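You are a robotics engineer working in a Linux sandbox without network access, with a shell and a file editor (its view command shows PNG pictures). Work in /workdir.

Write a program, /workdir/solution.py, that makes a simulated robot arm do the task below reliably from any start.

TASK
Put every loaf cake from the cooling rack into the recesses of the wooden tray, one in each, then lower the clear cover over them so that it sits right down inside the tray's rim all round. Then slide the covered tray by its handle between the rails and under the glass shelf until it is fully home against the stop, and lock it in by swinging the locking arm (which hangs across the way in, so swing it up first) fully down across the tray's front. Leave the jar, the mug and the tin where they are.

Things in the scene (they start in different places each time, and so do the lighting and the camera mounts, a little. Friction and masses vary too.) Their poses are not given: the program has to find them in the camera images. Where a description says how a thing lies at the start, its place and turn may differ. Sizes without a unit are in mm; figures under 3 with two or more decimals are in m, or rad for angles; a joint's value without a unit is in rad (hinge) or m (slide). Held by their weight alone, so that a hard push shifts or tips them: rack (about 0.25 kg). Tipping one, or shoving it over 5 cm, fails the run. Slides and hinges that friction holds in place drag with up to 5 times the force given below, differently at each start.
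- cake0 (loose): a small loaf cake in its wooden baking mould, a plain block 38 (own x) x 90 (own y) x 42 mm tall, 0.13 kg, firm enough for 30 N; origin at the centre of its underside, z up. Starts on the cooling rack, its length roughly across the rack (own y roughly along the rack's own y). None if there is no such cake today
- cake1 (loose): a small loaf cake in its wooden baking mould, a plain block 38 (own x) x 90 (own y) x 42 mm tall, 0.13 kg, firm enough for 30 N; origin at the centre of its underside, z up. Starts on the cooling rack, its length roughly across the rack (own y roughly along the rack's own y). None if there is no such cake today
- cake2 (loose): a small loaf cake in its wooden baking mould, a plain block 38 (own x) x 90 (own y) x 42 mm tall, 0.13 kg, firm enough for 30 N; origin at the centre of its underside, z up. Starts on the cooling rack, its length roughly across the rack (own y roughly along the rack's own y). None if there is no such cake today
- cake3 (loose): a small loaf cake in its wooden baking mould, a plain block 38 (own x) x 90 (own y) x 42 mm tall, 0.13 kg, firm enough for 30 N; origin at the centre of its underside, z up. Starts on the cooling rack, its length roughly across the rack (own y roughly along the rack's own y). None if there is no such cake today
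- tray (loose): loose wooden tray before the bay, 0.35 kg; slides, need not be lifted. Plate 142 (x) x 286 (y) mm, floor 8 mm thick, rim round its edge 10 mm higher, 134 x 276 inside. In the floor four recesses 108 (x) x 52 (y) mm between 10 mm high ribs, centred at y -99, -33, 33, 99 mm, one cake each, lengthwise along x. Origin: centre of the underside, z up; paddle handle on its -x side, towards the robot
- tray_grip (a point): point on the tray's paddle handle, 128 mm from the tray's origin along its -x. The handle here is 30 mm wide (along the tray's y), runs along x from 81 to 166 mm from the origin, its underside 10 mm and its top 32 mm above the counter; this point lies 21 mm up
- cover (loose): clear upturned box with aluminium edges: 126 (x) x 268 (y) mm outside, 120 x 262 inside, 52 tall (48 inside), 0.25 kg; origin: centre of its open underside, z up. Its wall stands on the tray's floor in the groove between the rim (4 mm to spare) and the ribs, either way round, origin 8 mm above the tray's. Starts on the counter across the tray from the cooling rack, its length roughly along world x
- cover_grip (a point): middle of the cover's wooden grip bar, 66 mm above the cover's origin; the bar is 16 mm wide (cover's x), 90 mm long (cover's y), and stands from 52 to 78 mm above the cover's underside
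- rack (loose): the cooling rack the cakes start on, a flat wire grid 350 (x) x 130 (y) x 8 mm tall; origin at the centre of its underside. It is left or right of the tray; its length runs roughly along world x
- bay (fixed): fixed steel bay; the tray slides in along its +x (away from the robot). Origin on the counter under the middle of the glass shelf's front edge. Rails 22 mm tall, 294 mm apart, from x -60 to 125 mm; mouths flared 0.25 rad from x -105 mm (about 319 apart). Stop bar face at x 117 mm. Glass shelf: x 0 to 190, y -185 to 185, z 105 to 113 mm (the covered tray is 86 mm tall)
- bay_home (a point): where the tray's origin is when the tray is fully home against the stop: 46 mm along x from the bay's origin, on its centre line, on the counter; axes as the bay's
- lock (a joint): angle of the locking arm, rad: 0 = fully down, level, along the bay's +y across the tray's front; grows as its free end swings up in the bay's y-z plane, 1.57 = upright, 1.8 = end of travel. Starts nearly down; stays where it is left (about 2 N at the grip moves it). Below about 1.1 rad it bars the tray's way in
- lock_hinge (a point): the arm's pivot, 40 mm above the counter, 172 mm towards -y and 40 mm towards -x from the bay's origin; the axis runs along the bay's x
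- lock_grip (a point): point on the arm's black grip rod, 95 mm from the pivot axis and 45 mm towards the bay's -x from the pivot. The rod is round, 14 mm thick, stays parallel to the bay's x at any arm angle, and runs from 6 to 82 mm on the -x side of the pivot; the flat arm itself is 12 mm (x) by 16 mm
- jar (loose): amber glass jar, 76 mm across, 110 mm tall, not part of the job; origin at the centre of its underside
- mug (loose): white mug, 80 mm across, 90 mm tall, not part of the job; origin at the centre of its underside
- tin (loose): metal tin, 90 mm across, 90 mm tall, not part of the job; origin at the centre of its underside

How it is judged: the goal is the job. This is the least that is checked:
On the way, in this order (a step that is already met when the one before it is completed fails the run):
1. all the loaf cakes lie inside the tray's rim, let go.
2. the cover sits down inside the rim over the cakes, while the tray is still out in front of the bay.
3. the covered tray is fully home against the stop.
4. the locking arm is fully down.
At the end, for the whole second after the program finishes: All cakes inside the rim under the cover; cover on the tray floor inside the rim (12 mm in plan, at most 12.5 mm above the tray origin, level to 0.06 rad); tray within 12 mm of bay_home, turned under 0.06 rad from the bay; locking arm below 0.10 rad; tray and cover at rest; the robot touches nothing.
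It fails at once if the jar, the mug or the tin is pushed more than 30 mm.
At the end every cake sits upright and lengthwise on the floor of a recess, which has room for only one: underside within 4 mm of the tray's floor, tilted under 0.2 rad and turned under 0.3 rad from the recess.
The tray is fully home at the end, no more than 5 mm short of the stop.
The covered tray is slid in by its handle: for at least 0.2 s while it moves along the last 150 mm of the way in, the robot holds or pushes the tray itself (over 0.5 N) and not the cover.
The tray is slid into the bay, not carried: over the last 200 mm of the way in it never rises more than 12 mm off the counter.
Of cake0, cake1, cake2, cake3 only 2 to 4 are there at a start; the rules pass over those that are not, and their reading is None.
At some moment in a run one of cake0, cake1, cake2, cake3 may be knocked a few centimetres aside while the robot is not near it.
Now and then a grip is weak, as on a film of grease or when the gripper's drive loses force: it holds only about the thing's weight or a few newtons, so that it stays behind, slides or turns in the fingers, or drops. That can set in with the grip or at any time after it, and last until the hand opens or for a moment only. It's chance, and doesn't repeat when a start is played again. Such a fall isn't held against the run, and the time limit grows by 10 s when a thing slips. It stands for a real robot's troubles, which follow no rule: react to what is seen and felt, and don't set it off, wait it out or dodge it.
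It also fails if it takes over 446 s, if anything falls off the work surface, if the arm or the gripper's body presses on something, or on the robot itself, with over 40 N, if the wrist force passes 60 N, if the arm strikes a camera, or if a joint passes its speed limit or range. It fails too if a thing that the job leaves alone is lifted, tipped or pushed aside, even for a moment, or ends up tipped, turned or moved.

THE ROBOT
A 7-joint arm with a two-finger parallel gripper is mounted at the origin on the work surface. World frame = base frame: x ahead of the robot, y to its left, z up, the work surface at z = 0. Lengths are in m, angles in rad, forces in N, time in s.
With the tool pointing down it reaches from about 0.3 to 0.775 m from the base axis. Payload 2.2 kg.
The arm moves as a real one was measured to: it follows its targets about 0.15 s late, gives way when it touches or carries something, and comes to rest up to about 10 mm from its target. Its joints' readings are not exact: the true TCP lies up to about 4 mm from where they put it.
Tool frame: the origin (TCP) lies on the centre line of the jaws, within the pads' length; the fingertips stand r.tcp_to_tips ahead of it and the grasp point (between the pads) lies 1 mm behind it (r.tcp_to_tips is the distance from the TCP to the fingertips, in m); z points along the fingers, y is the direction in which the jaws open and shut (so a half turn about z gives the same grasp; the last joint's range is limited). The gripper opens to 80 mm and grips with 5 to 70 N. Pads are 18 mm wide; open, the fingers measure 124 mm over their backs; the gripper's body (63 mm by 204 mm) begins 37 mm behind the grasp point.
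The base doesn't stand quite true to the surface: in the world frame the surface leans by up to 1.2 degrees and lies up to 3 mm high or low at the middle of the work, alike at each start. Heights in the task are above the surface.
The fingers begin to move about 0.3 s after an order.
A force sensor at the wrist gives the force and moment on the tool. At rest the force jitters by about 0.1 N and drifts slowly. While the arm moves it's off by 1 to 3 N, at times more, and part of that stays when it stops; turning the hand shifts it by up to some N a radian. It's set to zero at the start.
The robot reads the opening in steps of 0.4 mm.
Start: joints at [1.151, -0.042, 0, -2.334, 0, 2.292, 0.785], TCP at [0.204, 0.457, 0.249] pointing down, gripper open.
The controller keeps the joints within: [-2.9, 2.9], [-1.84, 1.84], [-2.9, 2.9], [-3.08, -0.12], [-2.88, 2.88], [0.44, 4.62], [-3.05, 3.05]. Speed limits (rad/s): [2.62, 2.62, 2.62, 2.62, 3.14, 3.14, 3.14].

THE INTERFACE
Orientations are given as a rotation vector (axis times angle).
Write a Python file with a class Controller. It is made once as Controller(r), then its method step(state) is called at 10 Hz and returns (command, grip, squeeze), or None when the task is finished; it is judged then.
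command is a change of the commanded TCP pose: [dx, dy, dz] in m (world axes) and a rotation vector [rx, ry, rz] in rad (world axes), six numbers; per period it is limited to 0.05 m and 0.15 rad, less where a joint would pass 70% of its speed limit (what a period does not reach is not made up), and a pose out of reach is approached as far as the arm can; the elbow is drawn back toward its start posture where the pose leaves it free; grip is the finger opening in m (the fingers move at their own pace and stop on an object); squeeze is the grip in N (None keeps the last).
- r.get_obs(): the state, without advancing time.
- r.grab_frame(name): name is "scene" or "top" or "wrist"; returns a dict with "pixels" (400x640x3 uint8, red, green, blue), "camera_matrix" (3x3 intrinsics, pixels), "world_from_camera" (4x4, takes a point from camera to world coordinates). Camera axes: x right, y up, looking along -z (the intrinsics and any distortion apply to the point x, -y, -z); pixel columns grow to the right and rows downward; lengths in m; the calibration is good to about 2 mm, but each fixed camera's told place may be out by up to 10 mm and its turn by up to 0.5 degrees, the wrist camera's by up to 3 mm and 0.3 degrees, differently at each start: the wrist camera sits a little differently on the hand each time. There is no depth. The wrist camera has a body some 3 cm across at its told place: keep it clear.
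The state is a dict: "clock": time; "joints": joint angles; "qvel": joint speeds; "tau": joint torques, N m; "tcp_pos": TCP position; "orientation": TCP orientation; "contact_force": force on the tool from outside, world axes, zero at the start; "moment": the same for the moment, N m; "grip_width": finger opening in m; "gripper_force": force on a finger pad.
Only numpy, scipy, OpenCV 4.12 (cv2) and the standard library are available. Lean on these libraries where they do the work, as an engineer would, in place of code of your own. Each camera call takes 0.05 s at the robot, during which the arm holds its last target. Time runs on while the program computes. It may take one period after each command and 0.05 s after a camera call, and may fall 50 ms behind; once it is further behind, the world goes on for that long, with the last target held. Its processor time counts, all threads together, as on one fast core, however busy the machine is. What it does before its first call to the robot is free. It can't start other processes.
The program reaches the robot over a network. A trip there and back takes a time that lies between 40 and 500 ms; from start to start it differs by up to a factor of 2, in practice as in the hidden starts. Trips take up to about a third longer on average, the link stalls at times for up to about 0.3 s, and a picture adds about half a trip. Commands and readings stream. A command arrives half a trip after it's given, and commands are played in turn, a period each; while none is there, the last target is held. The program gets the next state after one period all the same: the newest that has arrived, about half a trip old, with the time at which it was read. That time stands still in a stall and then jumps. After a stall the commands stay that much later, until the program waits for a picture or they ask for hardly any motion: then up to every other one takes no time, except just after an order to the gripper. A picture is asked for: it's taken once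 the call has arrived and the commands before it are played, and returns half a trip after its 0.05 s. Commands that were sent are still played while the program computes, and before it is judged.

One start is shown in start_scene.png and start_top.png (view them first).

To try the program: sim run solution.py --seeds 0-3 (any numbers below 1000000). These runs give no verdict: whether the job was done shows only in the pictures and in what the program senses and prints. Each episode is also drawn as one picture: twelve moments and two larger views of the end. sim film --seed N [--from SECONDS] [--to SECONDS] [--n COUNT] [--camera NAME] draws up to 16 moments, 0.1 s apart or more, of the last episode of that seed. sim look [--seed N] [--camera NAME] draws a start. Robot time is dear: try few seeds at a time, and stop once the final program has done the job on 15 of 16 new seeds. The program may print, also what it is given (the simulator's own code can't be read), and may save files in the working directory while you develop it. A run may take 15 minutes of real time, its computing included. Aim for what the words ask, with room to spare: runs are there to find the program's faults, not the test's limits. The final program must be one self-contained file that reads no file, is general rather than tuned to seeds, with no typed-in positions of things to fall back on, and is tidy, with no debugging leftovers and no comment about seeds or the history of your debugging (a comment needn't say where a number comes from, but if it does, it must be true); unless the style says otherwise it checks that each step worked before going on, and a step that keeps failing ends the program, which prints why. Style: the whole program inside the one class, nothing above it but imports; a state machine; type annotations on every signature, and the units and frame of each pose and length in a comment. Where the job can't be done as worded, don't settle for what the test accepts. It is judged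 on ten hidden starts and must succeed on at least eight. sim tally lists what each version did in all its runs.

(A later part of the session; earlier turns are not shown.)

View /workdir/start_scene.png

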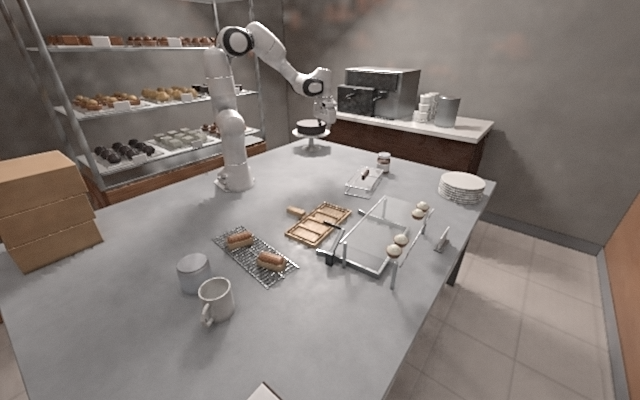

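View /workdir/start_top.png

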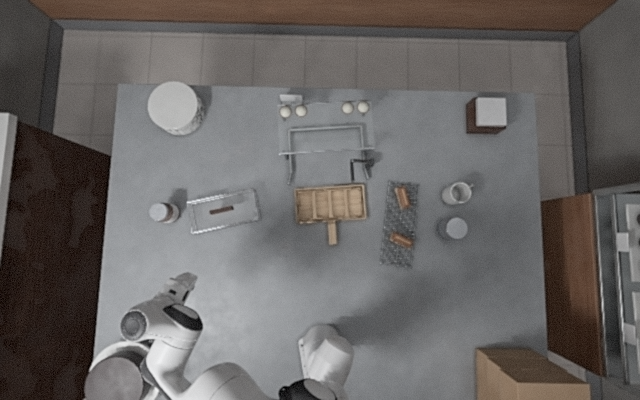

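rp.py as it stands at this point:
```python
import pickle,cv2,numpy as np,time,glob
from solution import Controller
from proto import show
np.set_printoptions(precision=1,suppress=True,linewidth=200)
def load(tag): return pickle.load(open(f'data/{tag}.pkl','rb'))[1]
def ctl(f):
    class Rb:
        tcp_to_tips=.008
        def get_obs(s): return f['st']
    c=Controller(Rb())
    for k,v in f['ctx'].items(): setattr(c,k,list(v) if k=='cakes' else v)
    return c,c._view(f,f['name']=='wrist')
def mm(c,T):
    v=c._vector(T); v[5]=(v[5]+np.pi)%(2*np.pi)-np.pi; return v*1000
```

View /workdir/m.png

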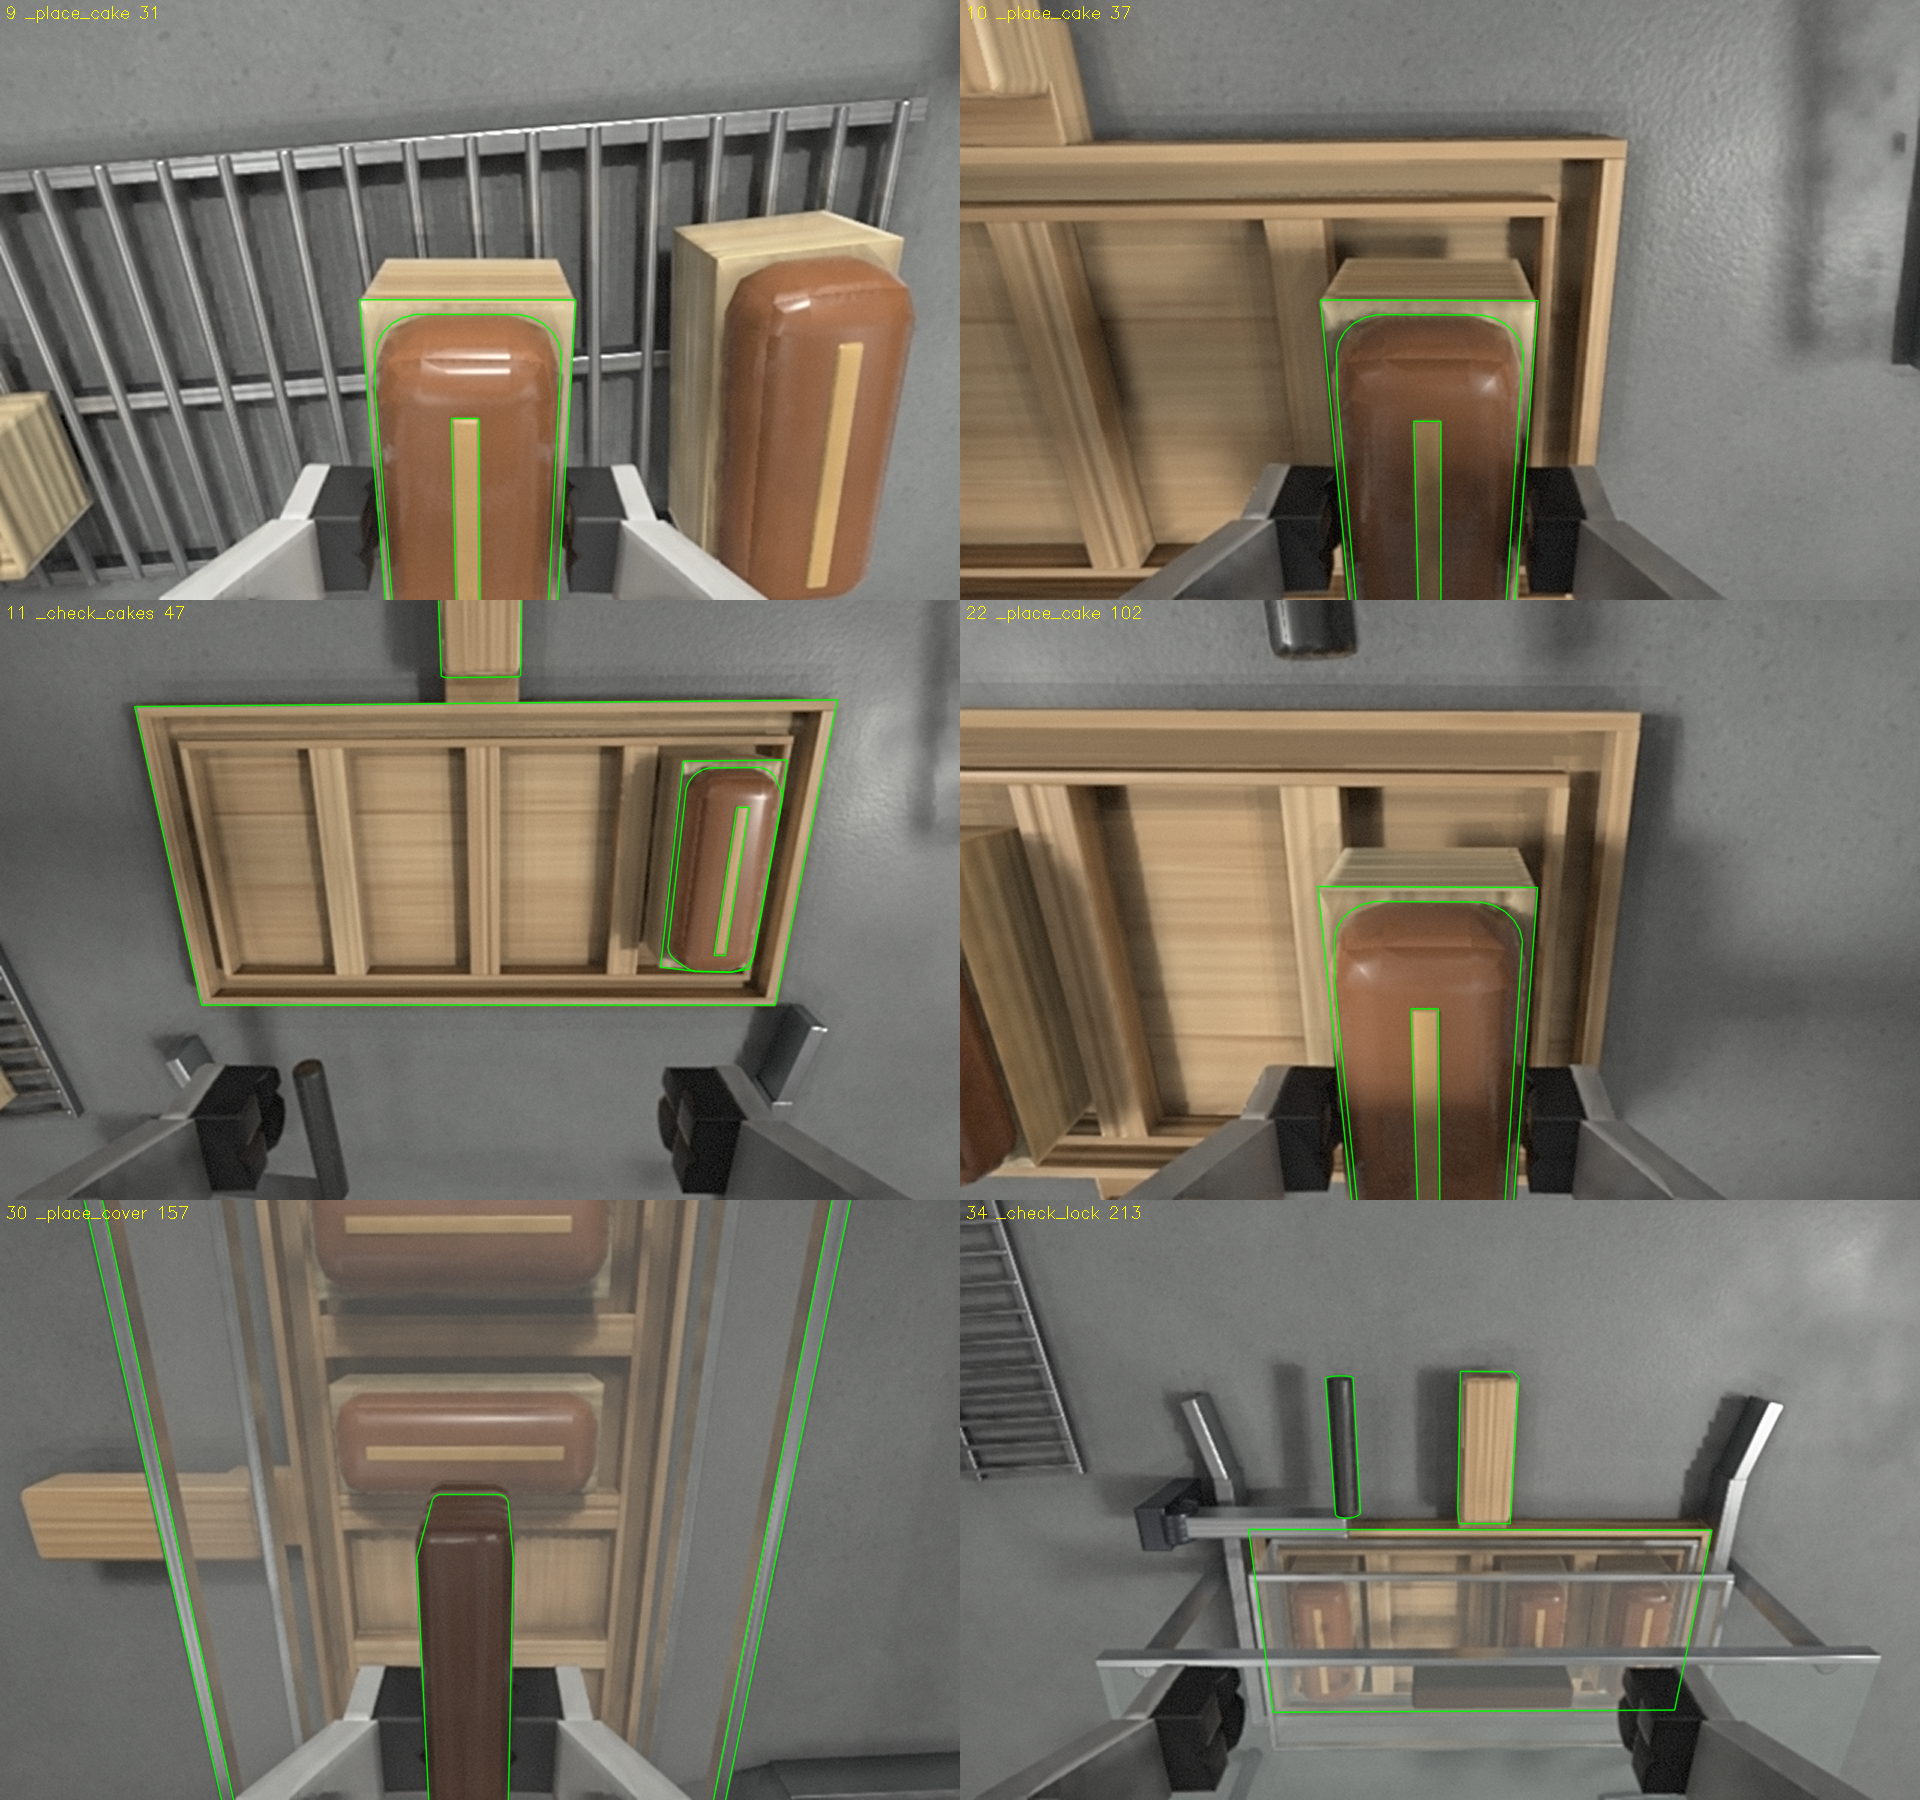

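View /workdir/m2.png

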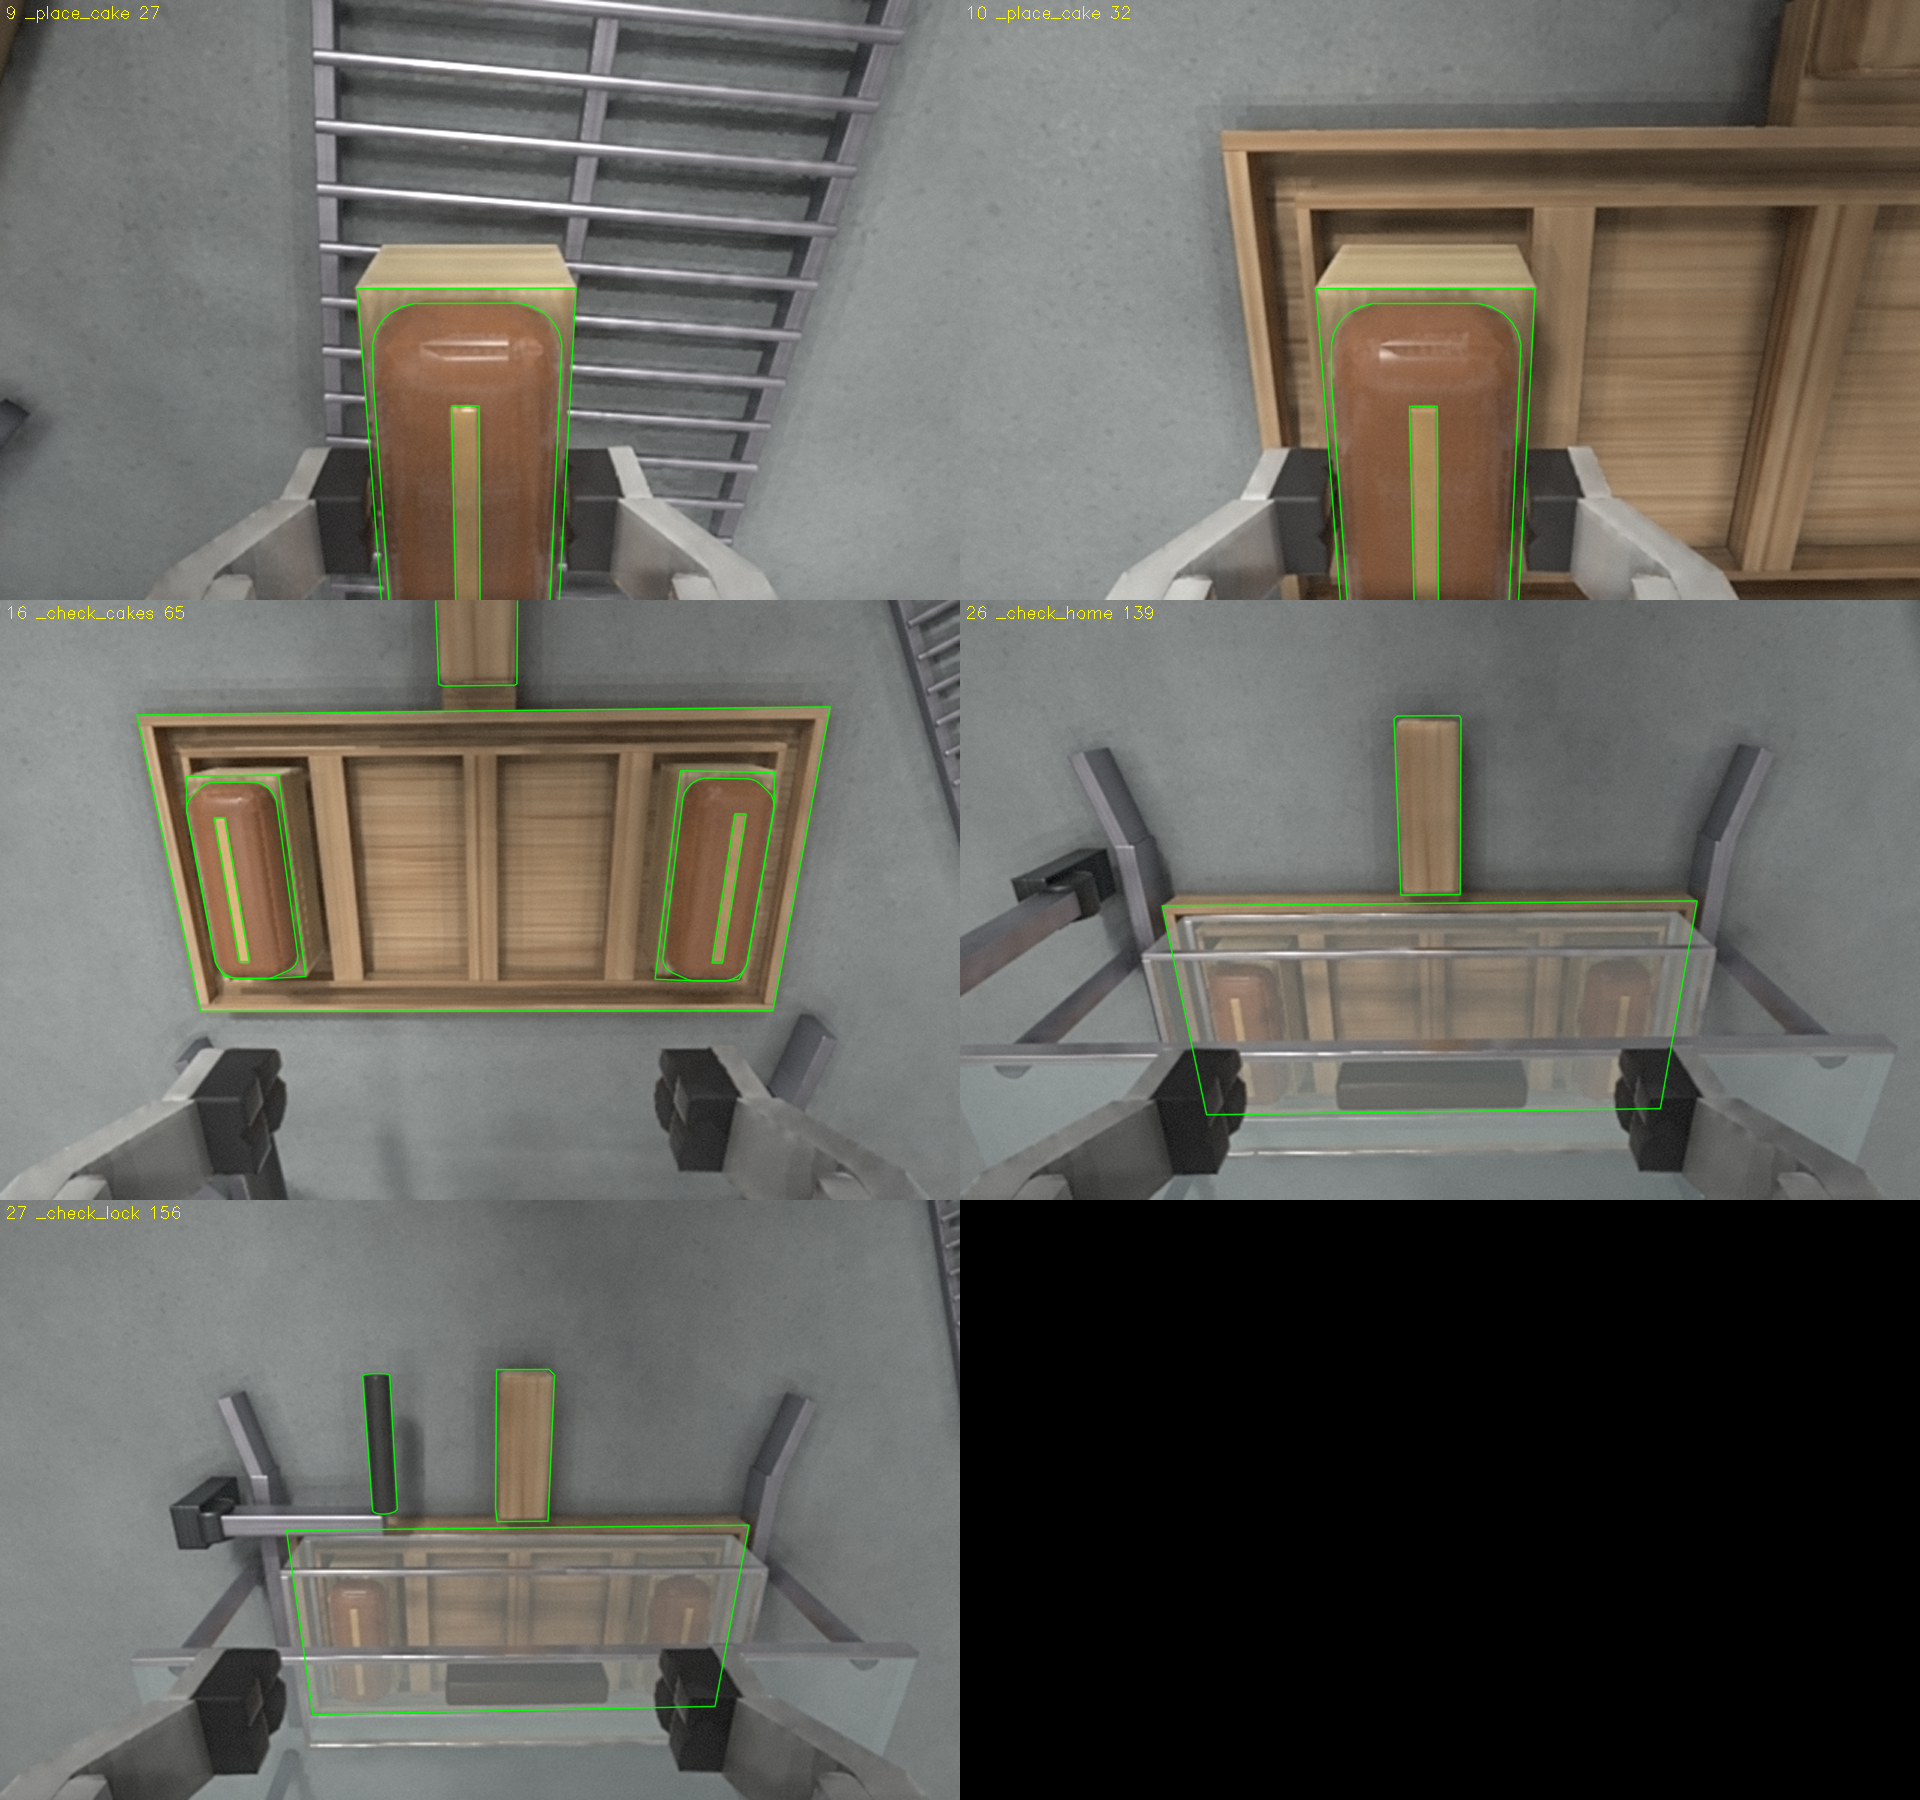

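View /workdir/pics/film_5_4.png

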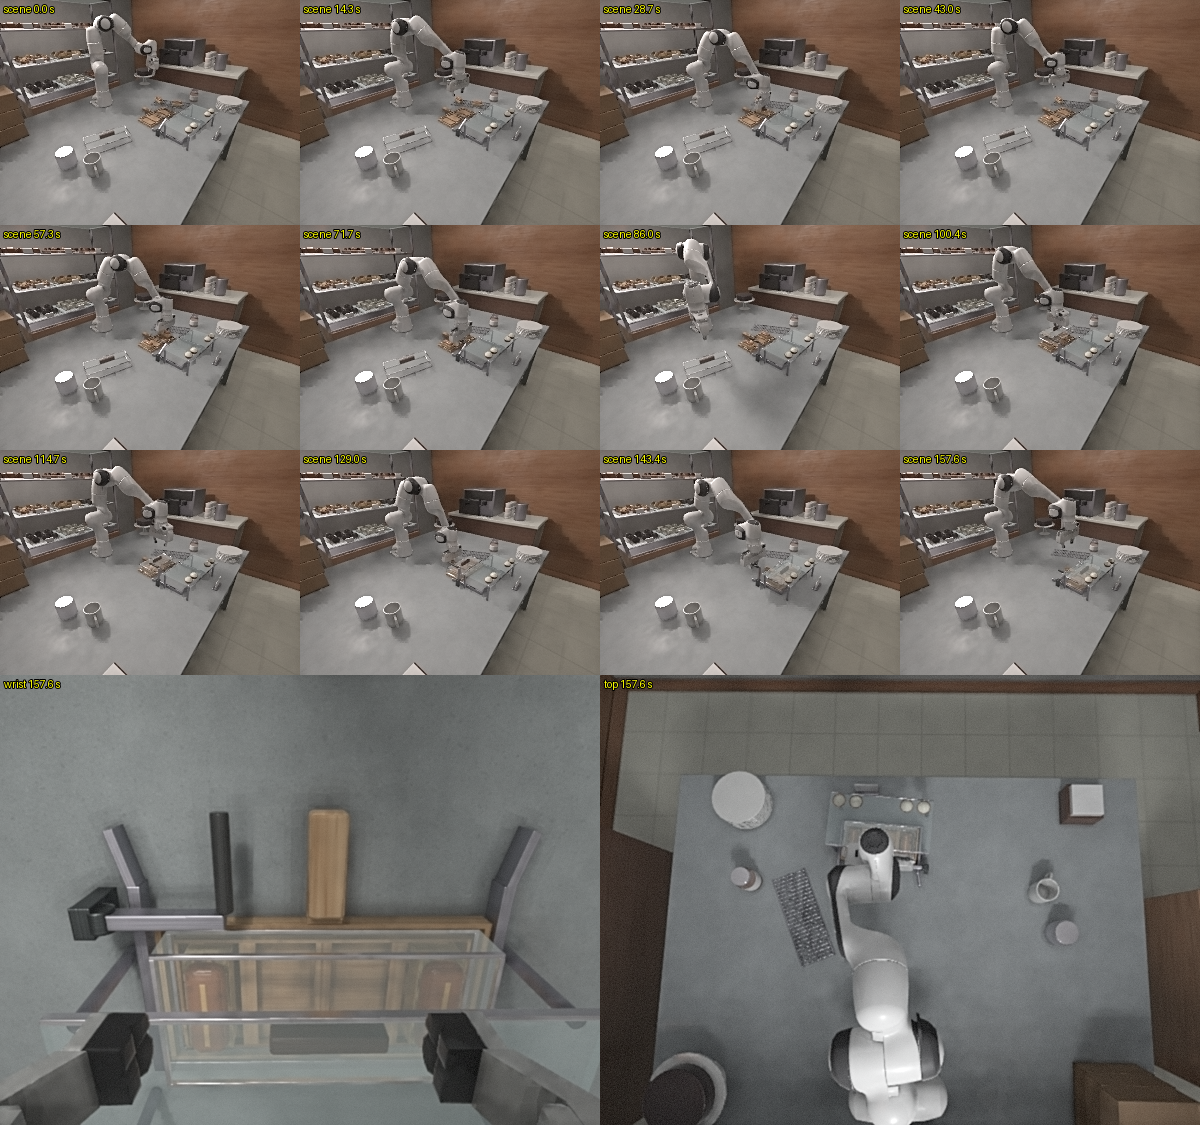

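```bash
cd /workdir; cat > t8.py <<'E'
from rp import *
import sys
D=[]
for tag in sys.argv[1:]:
 F=load(tag)
 for i,f in enumerate(F[:-1]):
  if f.get('cur')=='_pick_cake' and F[i+1].get('cur')=='_pick_cake' and F[i+2].get('cur')=='_place_cake':
    c,v=ctl(f); c2,w=ctl(F[i+1]); box=c._box
    T=min(c2.cakes,key=lambda T:c._distance(T,c2._hand()))
    def parts(d):
        lo=np.vstack([c._rounded(.0425+d[2],.017+d[3],.009+d[8],.0275+d[7]),c._rounded(.0405+d[4],.015+d[5],.009+d[9],.038+d[6])])
        return [box((-.0305-d[0],.0305+d[0]),(-.00215-d[1],.00215+d[1]),(.042,)),lo,np.vstack([lo,box((-.045,.045),(-.019,.019),(.027+d[7],))]),np.vstack([lo,box((-.045,.045),(-.019,.019),(0,.027+d[7]))])]
    o=lambda x:[c._project(u,c._apply(T@c._pose(*x[:6]),p)) for p in parts(x[6:]) for u in (v,w)]
    r=c._fit(o,[(u,q) for q in('grey','red','any','warm') for u in (v,w)],np.array([.003,.003,.003,.01,.01,.02]+[.0007]*10),(5,3,2.5,2.5))
    print(mm(c,T@c._pose(*r.values[:6]))[2:5],r.values[6:]*1000,r.matched*100); D.append(r.values[6:]*1000)
print(np.round(np.median(D,0),2).tolist())
for tag in sys.argv[1:]:
 F=load(tag)
 for i,f in enumerate(F):
  if f.get('cur')=='_place_cover':
    out=[]
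    for cue in ('bar','dark'):
      for dx in (0,.003):
        c,v=ctl(f); c.in_hand=c._pose(dx,z=-.067); c._picture=lambda:v; c.cover_parts[0]=(c.cover_parts[0][0],cue); c._fit_in_hand(c.cover_parts); out.append(mm(c,c.in_hand)[[0,2,4]])
    print(tag,i,*out)
E
python3 t8.py 069797 557126 256475
```

```text
[8.9 2.4 0.1] [ 0.1 -0.1 -0.2  0.2 -0.3  0.1 -0.6 -1.6  2.5  0.8] [100.  100.   94.9  87.8  88.7  83.1  98.5  94.2]
[ 9.2 -4.2  6.4] [ 0.2 -0.  -0.1  0.2  0.1  0.2 -1.2 -0.8  2.5  0.5] [100.  100.   96.7  89.   86.1  86.4  97.1  93.2]
[  7.8  58.5 164.7] [ 0.4 -0.1  0.2  0.2 -0.8  0.3  0.6 -1.1  1.6  1.2] [100.  100.   83.7  86.5  76.9  82.6  97.5  87.2]
[ 8.7 -0.3  7.1] [ 0.1 -0.2  0.1  0.   0.8  0.5 -1.5 -0.9  1.5  0.8] [100.  100.   87.8  93.5  71.9  74.2  92.3  86.2]
[9.1 0.3 2.5] [ 0.3 -0.1 -0.2  0.2  0.5  0.2 -1.2 -0.6  2.5  0.8] [100.  100.   95.8  93.8  87.4  90.1  97.8  94.2]
[ 8.7  2.7 -0.9] [ 0.6  0.   0.4  0.2 -0.4 -0.2  1.2 -0.4  2.4  0.3] [100.  100.   94.   96.4  62.9  89.1  92.1  93.7]
[ 9.  -8.6  4.2] [-0.  -0.2 -0.3  0.4  1.3  0.1 -1.9 -1.6  2.3  0.8] [100.  100.   95.9  85.6  89.1  86.6  96.5  93.8]
[ 9.1  4.3 -0.6] [ 0.3 -0.1  0.2 -0.1  0.  -0.   0.4  0.1  2.   0.7] [100.  100.   97.5  94.6  78.7  85.1  87.1  95.4]
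[ 8.9 -6.6  5.7] [ 0.2  0.  -0.4  0.4 -0.1  0.   0.4 -1.4  2.5  1. ] [100.  100.   94.2  84.4  81.8  71.1  83.5  84.9]
[0.25, -0.06, -0.13, 0.21, 0.04, 0.15, -0.61, -0.93, 2.39, 0.82]
069797 26 [  0.8 -67.3  -7. ] [  4.6 -67.3  -6.9] [  0.8 -67.3  -7. ] [  0.8 -67.3  -7. ]
069797 27 [  0.8 -67.3  -7.1] [  0.8 -67.3  -7. ] [  0.8 -67.3  -7. ] [  0.8 -67.3  -7. ]
557126 28 [ -0.1 -66.9   7.6] [ -0.1 -66.9   7.6] [ -0.1 -66.9   7.6] [ -0.1 -66.9   7.6]
557126 29 [ -0.8 -66.8   8.3] [ -0.8 -66.8   8.4] [ -2.9 -66.9   7.5] [ -0.8 -66.8   8.3]
557126 30 [ -2.9 -66.8   8. ] [  4.2 -66.9   7.8] [ -2.9 -66.8   8. ] [  4.2 -66.9   7.9]
256475 21 [  0.5 -66.6  -1.4] [  0.5 -66.6  -1.4] [  0.5 -66.6  -1.3] [  0.5 -66.6  -1.3]
256475 22 [  0.5 -66.5   0.1] [  0.5 -66.5   0.1] [  0.5 -66.5   0.1] [  0.5 -66.5   0.1]
256475 23 [  0.5 -66.5   0. ] [  0.5 -66.5   0. ] [  0.4 -66.5   0.1] [  0.4 -66.5   0.1]
```

```bash
cd /workdir; python3 - <<'E'
from rp import *
rows=[]
for tag,ids in (('557126',(28,29,30)),('256475',(21,22,23)),('069797',(26,27,27))):
  F=load(tag); rows.append(np.hstack([cv2.resize(np.clip(F[i]['pixels'][165:255,255:360,::-1]*1.7,0,255).astype(np.uint8),None,fx=6,fy=6,interpolation=cv2.INTER_CUBIC) for i in ids]))
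cv2.imwrite('m.png',np.vstack(rows))
E
```

View /workdir/m.png

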